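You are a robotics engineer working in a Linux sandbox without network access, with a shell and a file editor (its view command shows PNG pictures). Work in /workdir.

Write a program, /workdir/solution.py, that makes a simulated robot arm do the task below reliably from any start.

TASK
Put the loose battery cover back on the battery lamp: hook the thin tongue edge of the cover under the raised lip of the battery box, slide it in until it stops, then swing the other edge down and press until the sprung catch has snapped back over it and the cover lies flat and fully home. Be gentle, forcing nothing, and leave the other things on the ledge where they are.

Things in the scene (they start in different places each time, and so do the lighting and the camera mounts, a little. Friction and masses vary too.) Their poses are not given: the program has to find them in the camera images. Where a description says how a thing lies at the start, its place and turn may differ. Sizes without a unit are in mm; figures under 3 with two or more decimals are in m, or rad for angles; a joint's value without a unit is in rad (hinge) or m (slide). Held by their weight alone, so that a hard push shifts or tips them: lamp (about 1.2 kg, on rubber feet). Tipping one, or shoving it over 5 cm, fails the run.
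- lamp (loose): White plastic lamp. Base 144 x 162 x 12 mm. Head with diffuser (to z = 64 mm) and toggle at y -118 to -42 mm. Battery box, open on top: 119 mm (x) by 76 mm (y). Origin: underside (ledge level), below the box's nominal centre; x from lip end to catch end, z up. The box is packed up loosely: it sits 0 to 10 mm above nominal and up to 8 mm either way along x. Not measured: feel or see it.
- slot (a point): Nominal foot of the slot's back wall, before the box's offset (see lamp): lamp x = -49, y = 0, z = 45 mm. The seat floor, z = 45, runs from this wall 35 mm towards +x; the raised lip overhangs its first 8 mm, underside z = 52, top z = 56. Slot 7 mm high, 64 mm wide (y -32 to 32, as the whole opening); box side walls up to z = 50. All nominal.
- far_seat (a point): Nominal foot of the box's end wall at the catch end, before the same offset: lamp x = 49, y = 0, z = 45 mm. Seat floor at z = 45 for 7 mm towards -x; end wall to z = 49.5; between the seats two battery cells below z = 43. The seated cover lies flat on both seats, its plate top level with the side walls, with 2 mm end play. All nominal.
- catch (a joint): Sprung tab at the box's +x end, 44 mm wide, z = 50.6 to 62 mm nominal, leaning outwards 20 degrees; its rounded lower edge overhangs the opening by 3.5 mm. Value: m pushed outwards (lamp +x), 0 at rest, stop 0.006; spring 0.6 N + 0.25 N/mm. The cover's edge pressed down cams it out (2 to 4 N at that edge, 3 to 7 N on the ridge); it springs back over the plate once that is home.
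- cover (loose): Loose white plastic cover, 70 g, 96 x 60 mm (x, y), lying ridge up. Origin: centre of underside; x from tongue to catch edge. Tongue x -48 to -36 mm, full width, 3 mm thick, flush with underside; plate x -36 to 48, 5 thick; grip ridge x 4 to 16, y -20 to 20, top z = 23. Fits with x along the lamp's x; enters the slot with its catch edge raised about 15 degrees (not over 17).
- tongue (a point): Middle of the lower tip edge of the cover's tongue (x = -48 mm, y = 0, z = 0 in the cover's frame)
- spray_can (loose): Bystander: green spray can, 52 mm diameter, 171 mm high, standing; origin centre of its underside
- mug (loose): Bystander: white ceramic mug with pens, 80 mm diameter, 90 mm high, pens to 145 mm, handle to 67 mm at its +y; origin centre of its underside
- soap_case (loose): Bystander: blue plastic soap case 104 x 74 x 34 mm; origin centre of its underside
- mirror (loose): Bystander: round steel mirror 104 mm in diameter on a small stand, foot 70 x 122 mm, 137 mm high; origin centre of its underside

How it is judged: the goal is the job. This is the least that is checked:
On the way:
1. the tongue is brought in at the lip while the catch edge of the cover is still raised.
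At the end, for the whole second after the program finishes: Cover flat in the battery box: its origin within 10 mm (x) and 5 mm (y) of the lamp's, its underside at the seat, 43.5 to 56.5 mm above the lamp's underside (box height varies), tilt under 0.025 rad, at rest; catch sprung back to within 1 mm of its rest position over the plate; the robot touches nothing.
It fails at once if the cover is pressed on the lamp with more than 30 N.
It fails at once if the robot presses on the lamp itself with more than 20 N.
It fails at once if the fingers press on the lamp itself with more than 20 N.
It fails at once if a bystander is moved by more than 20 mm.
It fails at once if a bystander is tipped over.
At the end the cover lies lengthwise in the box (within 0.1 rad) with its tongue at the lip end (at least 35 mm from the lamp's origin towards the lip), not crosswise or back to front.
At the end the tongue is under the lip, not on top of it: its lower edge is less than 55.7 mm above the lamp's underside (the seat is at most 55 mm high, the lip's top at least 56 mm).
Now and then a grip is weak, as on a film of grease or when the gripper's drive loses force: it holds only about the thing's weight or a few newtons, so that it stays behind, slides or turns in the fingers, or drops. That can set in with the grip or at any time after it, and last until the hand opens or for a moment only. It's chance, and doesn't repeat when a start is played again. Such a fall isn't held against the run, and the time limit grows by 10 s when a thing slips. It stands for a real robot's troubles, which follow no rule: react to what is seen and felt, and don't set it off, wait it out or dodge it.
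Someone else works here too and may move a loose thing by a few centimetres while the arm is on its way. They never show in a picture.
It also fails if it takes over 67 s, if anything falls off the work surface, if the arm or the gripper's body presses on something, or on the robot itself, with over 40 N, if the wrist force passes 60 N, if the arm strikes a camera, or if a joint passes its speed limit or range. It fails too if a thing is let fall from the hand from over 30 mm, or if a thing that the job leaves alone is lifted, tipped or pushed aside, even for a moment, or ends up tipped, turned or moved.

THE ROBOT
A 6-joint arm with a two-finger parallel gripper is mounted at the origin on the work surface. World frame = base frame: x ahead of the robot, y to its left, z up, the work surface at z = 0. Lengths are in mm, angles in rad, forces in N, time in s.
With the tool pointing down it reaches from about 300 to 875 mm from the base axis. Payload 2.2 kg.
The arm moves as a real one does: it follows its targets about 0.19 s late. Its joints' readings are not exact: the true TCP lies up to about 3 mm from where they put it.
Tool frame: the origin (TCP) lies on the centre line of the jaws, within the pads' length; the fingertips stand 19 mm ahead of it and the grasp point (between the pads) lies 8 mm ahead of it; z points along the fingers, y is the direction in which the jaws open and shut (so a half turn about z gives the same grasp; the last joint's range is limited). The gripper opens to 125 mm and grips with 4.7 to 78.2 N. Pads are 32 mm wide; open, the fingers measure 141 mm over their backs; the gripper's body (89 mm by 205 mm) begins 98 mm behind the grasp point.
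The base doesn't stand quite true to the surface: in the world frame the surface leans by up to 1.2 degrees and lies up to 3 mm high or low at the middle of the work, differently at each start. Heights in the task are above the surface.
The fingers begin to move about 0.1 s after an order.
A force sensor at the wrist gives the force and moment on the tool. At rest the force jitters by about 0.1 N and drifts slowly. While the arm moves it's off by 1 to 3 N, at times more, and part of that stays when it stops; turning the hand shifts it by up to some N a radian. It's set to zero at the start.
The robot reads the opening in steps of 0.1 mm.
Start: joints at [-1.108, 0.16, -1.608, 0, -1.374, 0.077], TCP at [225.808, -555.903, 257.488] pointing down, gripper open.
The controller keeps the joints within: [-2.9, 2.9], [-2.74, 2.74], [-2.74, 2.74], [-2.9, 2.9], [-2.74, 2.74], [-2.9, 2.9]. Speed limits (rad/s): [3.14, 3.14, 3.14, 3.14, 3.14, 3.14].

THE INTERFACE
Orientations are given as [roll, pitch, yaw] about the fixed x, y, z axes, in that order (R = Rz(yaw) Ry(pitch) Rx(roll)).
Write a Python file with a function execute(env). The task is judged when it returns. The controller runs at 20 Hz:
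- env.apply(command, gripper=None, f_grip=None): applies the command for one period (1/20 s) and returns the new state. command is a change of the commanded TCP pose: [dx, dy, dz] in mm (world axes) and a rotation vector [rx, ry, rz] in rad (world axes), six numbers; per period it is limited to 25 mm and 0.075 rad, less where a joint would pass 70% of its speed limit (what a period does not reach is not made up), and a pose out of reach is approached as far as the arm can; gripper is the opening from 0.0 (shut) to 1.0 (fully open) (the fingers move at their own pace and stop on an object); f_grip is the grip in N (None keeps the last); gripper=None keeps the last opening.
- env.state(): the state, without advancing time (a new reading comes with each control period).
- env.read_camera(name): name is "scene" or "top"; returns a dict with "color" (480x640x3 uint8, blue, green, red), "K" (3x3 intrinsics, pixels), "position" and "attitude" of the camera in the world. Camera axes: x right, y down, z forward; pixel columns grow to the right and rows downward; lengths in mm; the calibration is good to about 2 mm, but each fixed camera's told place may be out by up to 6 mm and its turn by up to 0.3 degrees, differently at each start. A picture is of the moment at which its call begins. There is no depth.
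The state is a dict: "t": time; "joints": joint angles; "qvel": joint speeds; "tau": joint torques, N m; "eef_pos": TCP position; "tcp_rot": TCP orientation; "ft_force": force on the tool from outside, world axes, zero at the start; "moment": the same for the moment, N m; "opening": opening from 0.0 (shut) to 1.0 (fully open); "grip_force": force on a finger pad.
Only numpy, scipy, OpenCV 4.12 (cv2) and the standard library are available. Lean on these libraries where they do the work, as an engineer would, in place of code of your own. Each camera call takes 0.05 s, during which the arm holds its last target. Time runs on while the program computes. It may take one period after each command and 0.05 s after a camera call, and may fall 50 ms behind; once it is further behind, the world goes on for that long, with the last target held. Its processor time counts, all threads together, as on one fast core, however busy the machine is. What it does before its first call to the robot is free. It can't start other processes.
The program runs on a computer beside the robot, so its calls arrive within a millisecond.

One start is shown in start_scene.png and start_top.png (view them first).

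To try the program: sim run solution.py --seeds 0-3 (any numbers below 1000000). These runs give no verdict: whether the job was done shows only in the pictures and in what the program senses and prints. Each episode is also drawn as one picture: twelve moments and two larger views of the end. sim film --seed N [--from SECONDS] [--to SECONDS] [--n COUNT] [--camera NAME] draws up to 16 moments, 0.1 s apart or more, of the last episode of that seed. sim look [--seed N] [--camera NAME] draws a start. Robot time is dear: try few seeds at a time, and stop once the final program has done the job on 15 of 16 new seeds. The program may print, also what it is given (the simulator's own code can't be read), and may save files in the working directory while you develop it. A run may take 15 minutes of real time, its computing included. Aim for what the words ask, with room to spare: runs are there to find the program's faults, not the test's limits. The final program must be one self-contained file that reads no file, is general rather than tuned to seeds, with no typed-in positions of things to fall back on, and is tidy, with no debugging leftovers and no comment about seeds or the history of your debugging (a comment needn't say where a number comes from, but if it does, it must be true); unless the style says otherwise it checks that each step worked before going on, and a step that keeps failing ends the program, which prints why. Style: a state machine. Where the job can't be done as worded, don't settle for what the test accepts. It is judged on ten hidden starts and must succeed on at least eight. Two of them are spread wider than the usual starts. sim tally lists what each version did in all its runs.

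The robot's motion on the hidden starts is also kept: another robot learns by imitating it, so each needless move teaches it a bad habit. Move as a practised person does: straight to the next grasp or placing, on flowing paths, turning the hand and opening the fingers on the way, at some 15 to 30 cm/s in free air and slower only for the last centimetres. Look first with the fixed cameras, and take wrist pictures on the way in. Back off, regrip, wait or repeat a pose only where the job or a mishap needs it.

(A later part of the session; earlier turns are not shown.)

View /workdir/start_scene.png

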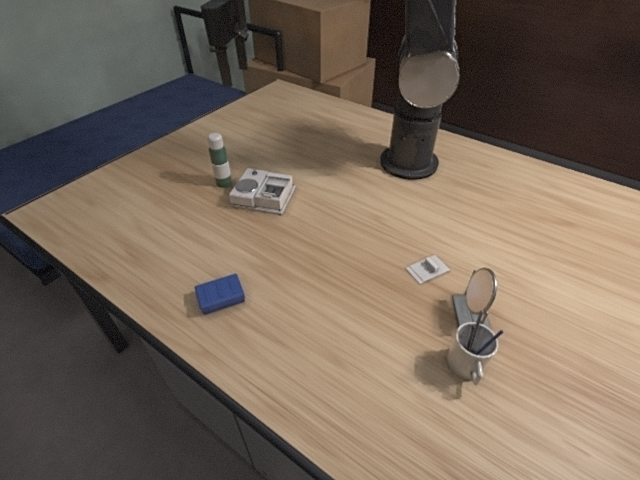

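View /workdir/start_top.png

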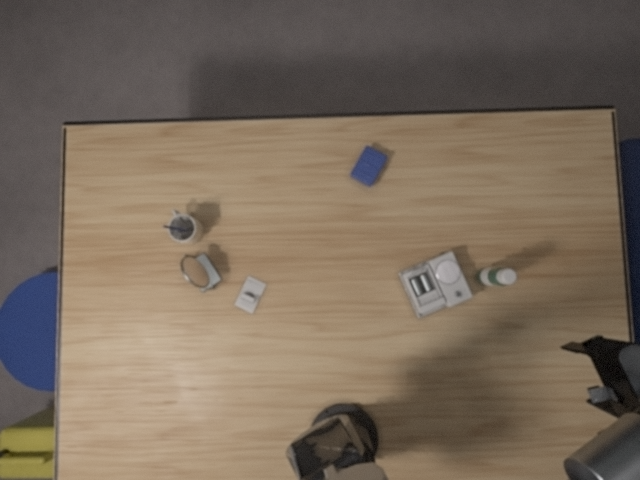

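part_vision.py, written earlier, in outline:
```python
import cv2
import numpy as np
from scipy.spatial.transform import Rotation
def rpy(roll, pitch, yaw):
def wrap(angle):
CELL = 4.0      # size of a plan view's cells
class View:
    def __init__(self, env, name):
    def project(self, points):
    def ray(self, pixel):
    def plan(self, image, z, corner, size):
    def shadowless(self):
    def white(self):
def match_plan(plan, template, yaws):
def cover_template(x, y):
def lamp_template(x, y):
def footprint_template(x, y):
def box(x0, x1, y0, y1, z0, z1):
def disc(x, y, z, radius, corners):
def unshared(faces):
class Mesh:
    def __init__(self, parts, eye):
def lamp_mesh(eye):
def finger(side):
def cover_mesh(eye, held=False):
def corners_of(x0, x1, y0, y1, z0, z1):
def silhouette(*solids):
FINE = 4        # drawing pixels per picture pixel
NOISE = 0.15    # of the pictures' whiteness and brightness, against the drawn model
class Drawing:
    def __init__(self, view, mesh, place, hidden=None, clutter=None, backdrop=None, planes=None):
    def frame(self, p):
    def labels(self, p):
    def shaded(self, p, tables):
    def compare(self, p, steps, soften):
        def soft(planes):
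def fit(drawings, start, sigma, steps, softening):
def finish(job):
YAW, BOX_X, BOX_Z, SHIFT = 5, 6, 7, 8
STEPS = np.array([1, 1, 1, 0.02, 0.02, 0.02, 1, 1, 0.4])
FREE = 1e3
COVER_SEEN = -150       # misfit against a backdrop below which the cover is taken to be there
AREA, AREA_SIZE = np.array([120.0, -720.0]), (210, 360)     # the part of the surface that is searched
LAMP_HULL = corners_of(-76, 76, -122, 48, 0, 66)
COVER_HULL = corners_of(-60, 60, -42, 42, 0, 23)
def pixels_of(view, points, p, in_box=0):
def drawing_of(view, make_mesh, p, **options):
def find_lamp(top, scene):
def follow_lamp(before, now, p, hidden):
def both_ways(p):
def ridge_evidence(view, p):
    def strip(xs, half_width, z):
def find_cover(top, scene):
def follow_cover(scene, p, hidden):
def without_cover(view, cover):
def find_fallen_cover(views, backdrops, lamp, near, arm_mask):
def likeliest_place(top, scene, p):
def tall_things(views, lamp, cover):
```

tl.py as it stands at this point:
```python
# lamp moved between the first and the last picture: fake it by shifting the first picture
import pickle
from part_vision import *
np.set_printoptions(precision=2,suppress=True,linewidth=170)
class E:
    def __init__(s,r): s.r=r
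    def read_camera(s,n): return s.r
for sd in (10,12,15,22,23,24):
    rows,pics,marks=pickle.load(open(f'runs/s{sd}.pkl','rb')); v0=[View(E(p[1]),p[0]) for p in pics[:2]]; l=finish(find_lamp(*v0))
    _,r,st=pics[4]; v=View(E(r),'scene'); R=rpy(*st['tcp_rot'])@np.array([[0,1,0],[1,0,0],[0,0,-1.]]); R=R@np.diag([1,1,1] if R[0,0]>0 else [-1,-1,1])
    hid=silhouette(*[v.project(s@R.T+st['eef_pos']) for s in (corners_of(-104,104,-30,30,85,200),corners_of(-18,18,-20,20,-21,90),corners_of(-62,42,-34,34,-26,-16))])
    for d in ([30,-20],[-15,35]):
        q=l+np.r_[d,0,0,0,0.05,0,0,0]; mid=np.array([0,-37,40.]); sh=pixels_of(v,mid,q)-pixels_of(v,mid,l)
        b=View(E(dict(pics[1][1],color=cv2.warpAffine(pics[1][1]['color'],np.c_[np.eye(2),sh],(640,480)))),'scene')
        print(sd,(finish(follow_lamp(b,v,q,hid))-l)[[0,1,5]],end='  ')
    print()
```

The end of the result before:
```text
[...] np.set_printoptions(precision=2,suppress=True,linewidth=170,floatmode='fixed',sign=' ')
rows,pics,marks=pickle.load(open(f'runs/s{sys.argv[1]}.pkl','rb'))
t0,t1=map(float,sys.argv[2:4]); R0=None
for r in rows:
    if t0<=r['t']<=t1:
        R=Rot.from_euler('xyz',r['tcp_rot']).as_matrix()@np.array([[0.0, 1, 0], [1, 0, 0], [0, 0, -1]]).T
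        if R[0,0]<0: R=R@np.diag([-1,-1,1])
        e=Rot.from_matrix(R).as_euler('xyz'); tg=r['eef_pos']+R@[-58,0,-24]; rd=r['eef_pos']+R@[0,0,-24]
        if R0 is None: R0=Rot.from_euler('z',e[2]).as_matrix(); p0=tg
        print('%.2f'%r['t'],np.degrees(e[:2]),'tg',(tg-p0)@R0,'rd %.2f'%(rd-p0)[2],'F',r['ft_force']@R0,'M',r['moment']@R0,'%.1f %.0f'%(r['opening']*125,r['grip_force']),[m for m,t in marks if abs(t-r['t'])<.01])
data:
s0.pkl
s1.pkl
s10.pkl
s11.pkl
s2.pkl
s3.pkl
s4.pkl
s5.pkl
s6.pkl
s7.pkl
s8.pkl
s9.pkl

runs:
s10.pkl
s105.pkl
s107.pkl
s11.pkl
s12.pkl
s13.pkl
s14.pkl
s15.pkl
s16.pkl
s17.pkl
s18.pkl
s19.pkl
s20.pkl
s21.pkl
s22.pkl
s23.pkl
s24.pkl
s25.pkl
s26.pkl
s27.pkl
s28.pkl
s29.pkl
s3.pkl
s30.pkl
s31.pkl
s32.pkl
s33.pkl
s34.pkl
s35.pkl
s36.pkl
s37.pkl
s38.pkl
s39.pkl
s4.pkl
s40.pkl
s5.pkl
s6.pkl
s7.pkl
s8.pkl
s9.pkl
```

```bash
cd /workdir && cat > tl.py <<'E'
import pickle,sys,numpy as np,cv2
from part_vision import *
np.set_printoptions(precision=3,suppress=True,linewidth=170)
class E:
    def __init__(s,pics): s.p=pics
    def read_camera(s,n): return [p[1] for p in s.p if p[0]==n][0]
def views(sd):
    rows,pics,marks=pickle.load(open(f'runs/s{sd}.pkl','rb')); e=E(pics); return View(e,'top'),View(e,'scene')
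def show(v,p,mk=lamp_mesh,size=130):
    d=drawing_of(v,mk,p); m=d.compare(p,0*STEPS,0)[2]; w=d.frame(p); a=d.planes[w][...,1][:size,:size]; b=d.shaded(p,d.shades[:2])[:size,:size,1]
    o=np.zeros((size,2*size),np.float32); o[:a.shape[0],:a.shape[1]]=a; o[:a.shape[0],size:size+a.shape[1]]=b; return o,m
if __name__=='__main__':
  out=[]
  for sd in sys.argv[1:]:
    vs=views(sd); p=finish(find_lamp(*vs)); r=[show(v,p) for v in vs]; c=finish(find_cover(*vs))
    print(sd,p,np.array([x[1] for x in r]),c[[2,8]]); out.append(np.hstack([x[0] for x in r]))
  if len(out)<5: cv2.imwrite('pics/z.png',cv2.resize(np.clip(np.vstack(out)*170,0,255).astype('uint8'),None,fx=3.5,fy=3.5,interpolation=cv2.INTER_CUBIC))
E
export OPENBLAS_NUM_THREADS=1; python3 tl.py $(seq 3 40); python3 tl.py 105 107
```

View /workdir/pics/z.png

```text
3 [536.2   -87.367  -8.199   0.005  -0.014   0.069  -5.749   3.819   1.148] [0.168 0.236] [-6.481  1.473]
4 [573.697 114.13    6.607   0.023   0.01   -0.378   2.368   4.242  -0.148] [0.211 0.296] [ 3.115 -0.997]
5 [ 555.04  -223.971   -3.183    0.031    0.005   -0.198    8.869    3.308   -2.539] [0.203 0.193] [ 2.458 -1.089]
6 [481.633 261.062  -2.254   0.      0.011  -0.109  -2.913   2.142  -0.206] [0.168 0.359] [-4.312 -0.677]
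7 [594.518 -95.706   1.798   0.034  -0.012  -0.241   2.761   3.036   1.626] [0.137 0.286] [2.426 1.854]
8 [508.501 270.995  -7.535  -0.004   0.001   0.255  -0.314   2.883  -0.368] [0.243 0.316] [-4.326 -0.852]
9 [ 499.846 -150.454    7.235    0.019   -0.001    0.248    3.087    2.912    2.872] [0.151 0.215] [3.028 2.406]
10 [524.636 129.745  -0.278   0.02    0.014  -0.315   9.065   4.559   1.292] [0.195 0.245] [-4.232  0.182]
11 [584.466 228.784  -3.637   0.014   0.     -0.426   2.609  -0.651  -2.404] [0.158 0.303] [-3.654 -2.025]
12 [ 542.834 -188.705    1.786    0.004   -0.013   -0.294    6.142   -3.727   -1.244] [0.149 0.183] [-7.125 -1.502]
13 [ 550.223 -163.139    4.563    0.01    -0.003   -0.213    9.186    1.138    1.225] [0.141 0.205] [8.111 0.726]
14 [468.871 -68.766  -1.795   0.007  -0.023   0.325   5.099   7.325  -0.137] [0.166 0.2  ] [-3.198 -0.645]
15 [498.5   137.003  -2.777   0.03   -0.002  -0.414   8.696   5.155  -0.306] [0.141 0.222] [-9.074  0.367]
16 [636.059 -98.379 -10.048   0.006  -0.002  -0.14    5.406  -0.467   2.579] [0.171 0.188] [-13.32   2.48]
17 [569.938 106.174  -5.306   0.013   0.002  -0.118  -6.598   1.677  -4.243] [0.131 0.308] [-9.16 -4.28]
18 [618.491 -62.164  -1.068   0.029  -0.027  -0.378  -4.24    2.792   0.034] [0.172 0.224] [-5.551  0.631]
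19 [507.651 -47.95    9.196   0.042  -0.014  -0.392   8.389   2.8     0.449] [0.152 0.233] [8.09  0.568]
20 [ 590.505 -268.742    5.24     0.001   -0.007    0.011   -0.368    3.887    0.787] [0.112 0.204] [-5.402  0.898]
21 [492.352 229.499  13.666   0.01   -0.005  -0.365   6.811   1.411  -1.228] [0.149 0.267] [13.341 -0.567]
22 [ 581.655 -142.274   -1.021    0.013    0.004    0.138    3.231    2.642    3.009] [0.134 0.227] [-1.133  2.724]
23 [474.337 188.564  -0.439  -0.     -0.009  -0.347   1.004   2.529   2.861] [0.153 0.253] [2.249 2.787]
24 [ 461.96  -209.209   -4.242    0.025   -0.003    0.002    6.633    5.576   -3.052] [0.15  0.233] [-0.493 -3.309]
25 [596.251  27.754  -1.417   0.007   0.007  -0.125  -4.358   4.246  -0.847] [0.135 0.208] [3.714 0.026]
26 [454.255 190.378 -14.036  -0.005   0.003   0.189  -1.778   6.814   0.137] [0.149 0.345] [-14.603  -0.913]
27 [ 487.66  -148.093   -7.802    0.024   -0.02    -0.152   10.369    4.246    2.301] [0.166 0.214] [-4.414  2.725]
28 [611.7   128.696  -0.013   0.022  -0.029  -0.408   8.376  -0.136   0.239] [0.189 0.298] [-2.939  0.628]
29 [591.437 271.173  -7.892  -0.003  -0.     -0.217  -4.002   4.841  -2.471] [0.184 0.358] [-0.328 -2.047]
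30 [418.435 288.669 -12.046  -0.011  -0.025   0.086   3.845   1.437   1.514] [0.152 0.269] [-3.985 -0.103]
31 [ 584.899 -157.599   11.463    0.032   -0.029   -0.025   -2.686    3.513    0.084] [0.166 0.185] [14.394  0.475]
32 [612.059 -36.912  12.193   0.006  -0.011  -0.16    1.506   2.26   -2.521] [0.13  0.261] [11.645 -3.15 ]
33 [624.766 -99.752   2.809   0.016   0.017  -0.224   2.633  -1.567   0.747] [0.105 0.236] [-0.959  0.644]
34 [452.88  164.803  -0.873   0.031   0.007   0.139   9.598   5.834   0.524] [0.197 0.301] [-4.515 -0.394]
35 [ 571.081 -195.025    4.227    0.014   -0.013    0.404    8.604    6.648   -1.048] [0.147 0.237] [ 5.45  -2.408]
36 [601.275 131.341  -4.727  -0.004   0.008  -0.09   -5.723   2.212   2.242] [0.211 0.258] [-2.105  2.422]
37 [534.076 -94.924  -0.066   0.009   0.014   0.174  -5.311   4.77    1.806] [0.17  0.275] [-7.473  1.436]
38 [611.415 155.932  10.129   0.003  -0.017   0.116  -1.118  -1.141  -2.223] [0.173 0.255] [15.908 -1.669]
39 [480.046 -39.739  -7.996   0.021   0.001  -0.178   4.163   5.975   0.912] [0.162 0.201] [-6.542  0.892]
40 [ 490.647 -195.227   -6.906   -0.004    0.003   -0.392    6.701   -0.117   -0.124] [0.125 0.244] [-13.332   1.598]
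105 [518.8   263.24   19.922  -0.024   0.002   0.003  -1.457  -0.014  -0.433] [0.163 0.482] [23.68  -2.237]
107 [463.95  211.408  -6.114   0.023   0.03    0.208  -2.248   6.045   1.402] [0.188 0.517] [-5.577  0.437]
```

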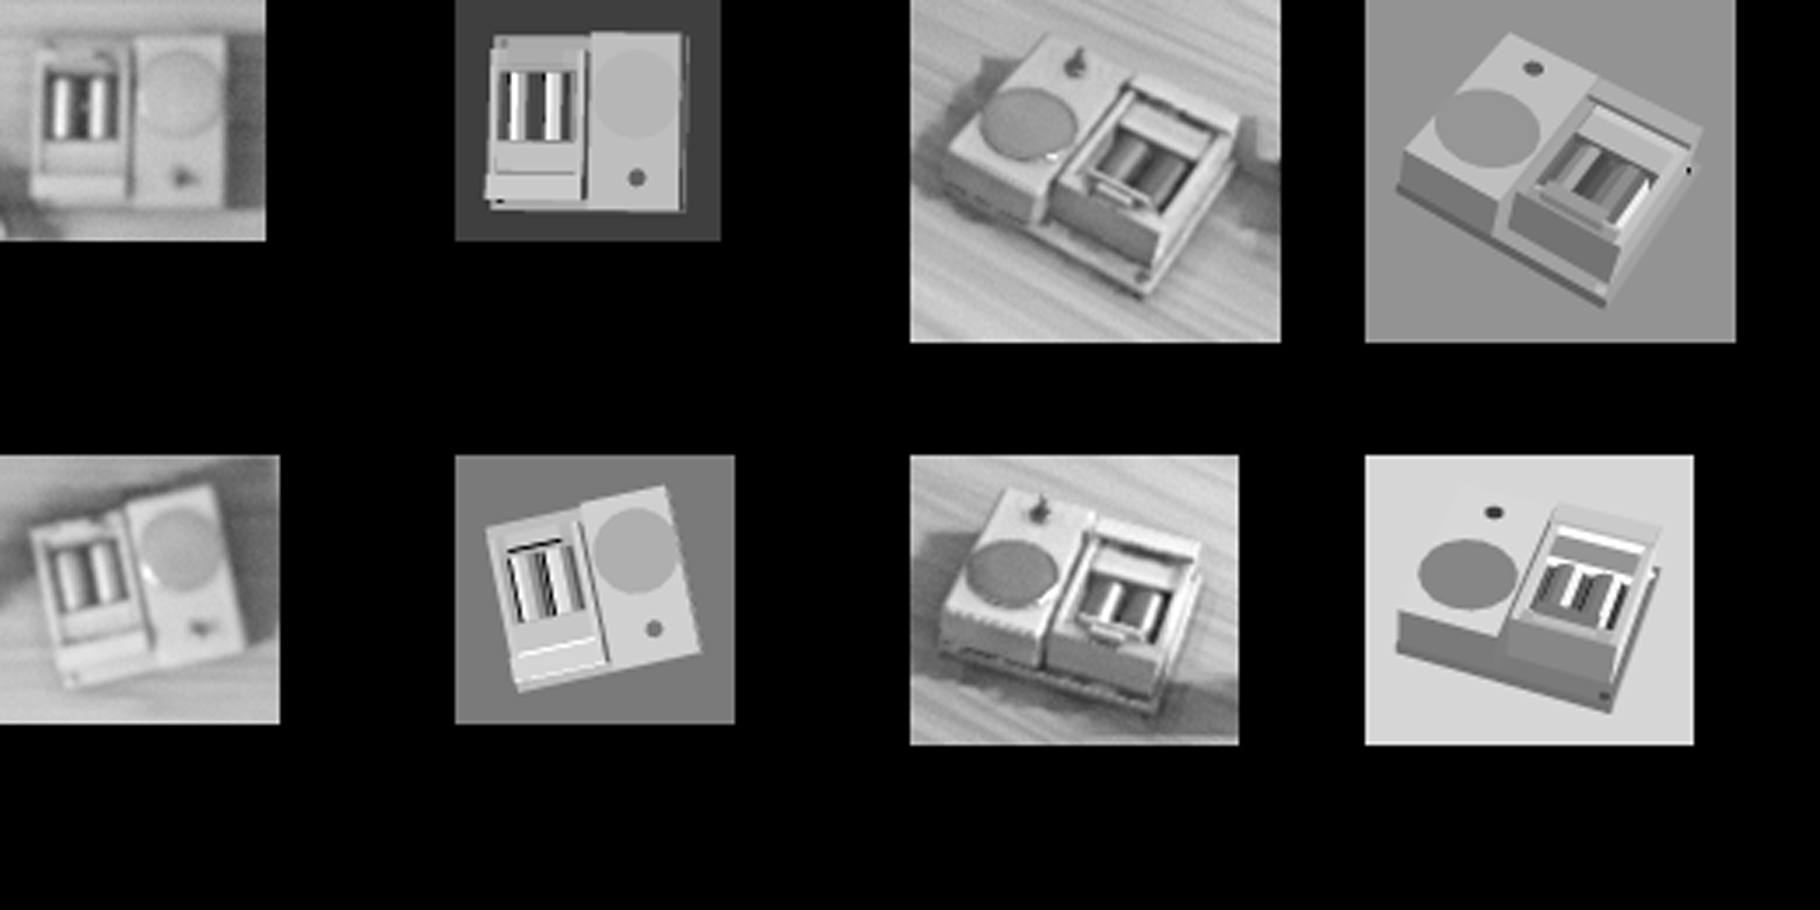

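```bash
cd /workdir && cat > tl2.py <<'E'
from tl import *
def overlay(v,p,mk=lamp_mesh,S=7,size=110):
    d=drawing_of(v,mk,p); w=d.frame(p); a=np.zeros((size,size),np.float32); x=d.planes[w][...,1][:size,:size]; a[:x.shape[0],:x.shape[1]]=x
    im=cv2.cvtColor(cv2.resize(np.clip(a*170,0,255).astype('uint8'),None,fx=S,fy=S,interpolation=cv2.INTER_CUBIC),8)
    pts=np.round((d.place(p)-d.corner+.5)*S-.5).astype(np.int32); lab=np.zeros(im.shape[:2],np.uint8); e=d.mesh.ends
    for i in range(len(e)-1): cv2.fillConvexPoly(lab,pts[e[i]:e[i+1]],i+1)
    im[cv2.morphologyEx(lab,cv2.MORPH_GRADIENT,np.ones((2,2)))>0]=(0,0,255); return im
if __name__=='__main__':
  out=[]
  sigma = [FREE, FREE, FREE, 0.006, 0.006, FREE, 5, 3, 5]
  for sd in sys.argv[1:]:
    vs=views(sd); p=finish(find_lamp(*vs)); ds=[drawing_of(v,lamp_mesh,p) for v in vs]; res=[]
    for dz in (-16,-8,0,8,16):
      for bx in (-6,0,6):
        q=p.copy(); ray=vs[0].pos-p[:3]; q[:3]+=ray/ray[2]*dz; q[3:5]=0; q[6:8]=bx,5
        q,m=finish(fit(ds,q,sigma,STEPS,[2,1.5,1,.7,.5,0,0,0,0,0])); print(sd,dz,bx,q,round(float(m),3)); res.append((m,q))
    q=min(res,key=lambda r:r[0])[1]
    out.append(np.hstack([overlay(vs[1],p),overlay(vs[1],q)]))
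  cv2.imwrite('pics/z.png',np.vstack(out))
E
OPENBLAS_NUM_THREADS=1 python3 tl2.py 105 107
```

View /workdir/pics/z.png

```text
105 -16 -6 [518.719 263.559  23.032  -0.006  -0.011   0.007  -1.502   5.342  -2.122] 0.23
105 -16 0 [518.27  263.789  23.641  -0.007  -0.001   0.006  -0.917  -0.195  -2.237] 0.287
105 -16 6 [518.511 264.017  23.444  -0.011  -0.005   0.006  -0.595  -5.709  -2.243] 0.319
105 -8 -6 [518.296 264.494  24.175   0.004  -0.012   0.003  -5.872   1.374  -3.235] 0.239
105 -8 0 [519.089 264.266  24.326   0.002  -0.015   0.004  -0.438   7.187  -2.809] 0.209
105 -8 6 [518.858 263.769  23.993  -0.002  -0.014   0.005  -0.552   6.267  -2.641] 0.214
105 0 -6 [518.992 264.095  23.944  -0.001  -0.017   0.006  -0.032   7.844  -2.788] 0.207
105 0 0 [519.107 264.456  24.534   0.003  -0.016   0.003  -0.414   7.111  -2.85 ] 0.209
105 0 6 [518.895 263.945  23.905  -0.002  -0.015   0.005  -0.134   7.715  -2.742] 0.208
105 8 -6 [518.989 263.759  23.798  -0.004  -0.016   0.006  -0.079   7.806  -2.673] 0.207
105 8 0 [518.74  263.688  23.622  -0.006  -0.013   0.006  -0.028   7.985  -2.693] 0.21
105 8 6 [519.182 264.392  24.427   0.004  -0.017   0.002  -0.163   7.482  -2.808] 0.209
105 16 -6 [518.728 262.989  23.886  -0.009   0.01    0.003  -1.411  19.168  -1.622] 0.295
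105 16 0 [518.928 264.178  24.381   0.001  -0.014   0.004  -0.291   7.246  -2.775] 0.209
105 16 6 [518.656 263.994  23.941  -0.002  -0.013   0.005  -0.015   7.773  -2.8  ] 0.209
107 -16 -6 [464.293 211.437  -6.774   0.019   0.012   0.213   7.28   -0.527   1.225] 0.262
107 -16 0 [464.093 211.506  -6.687   0.019   0.013   0.214   7.632  -0.342   1.174] 0.262
107 -16 6 [464.17  211.349  -6.985   0.017   0.012   0.213   7.709   0.158   1.201] 0.262
107 -8 -6 [464.296 211.668  -6.569   0.021   0.011   0.213   7.092  -0.769   1.149] 0.267
107 -8 0 [464.118 211.387  -6.928   0.017   0.012   0.214   7.786   0.039   1.194] 0.262
107 -8 6 [464.068 211.288  -7.117   0.016   0.013   0.214   7.885   0.389   1.207] 0.262
107 0 -6 [463.901 211.569  -6.333   0.025   0.028   0.208  -1.874   6.821   1.368] 0.354
107 0 0 [464.097 211.437  -6.036   0.022   0.029   0.208  -2.244   6.003   1.429] 0.353
107 0 6 [464.084 211.423  -6.855   0.018   0.013   0.214   7.53   -0.26    1.18 ] 0.262
107 8 -6 [464.108 211.524  -6.275   0.025   0.026   0.208  -2.085   6.842   1.368] 0.355
107 8 0 [463.953 211.51   -6.384   0.023   0.027   0.208  -1.862   6.844   1.352] 0.355
107 8 6 [464.176 210.81   -6.286   0.023   0.029   0.209   5.99   14.378   1.579] 0.354
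107 16 -6 [464.18  211.005  -5.772   0.034   0.017   0.212  -2.816  22.925   1.687] 0.369
107 16 0 [464.243 210.919  -6.174   0.034   0.013   0.212  -2.263  23.101   1.701] 0.369
107 16 6 [463.784 211.069  -4.851   0.027   0.044   0.21    5.249  10.746   1.801] 0.353
```

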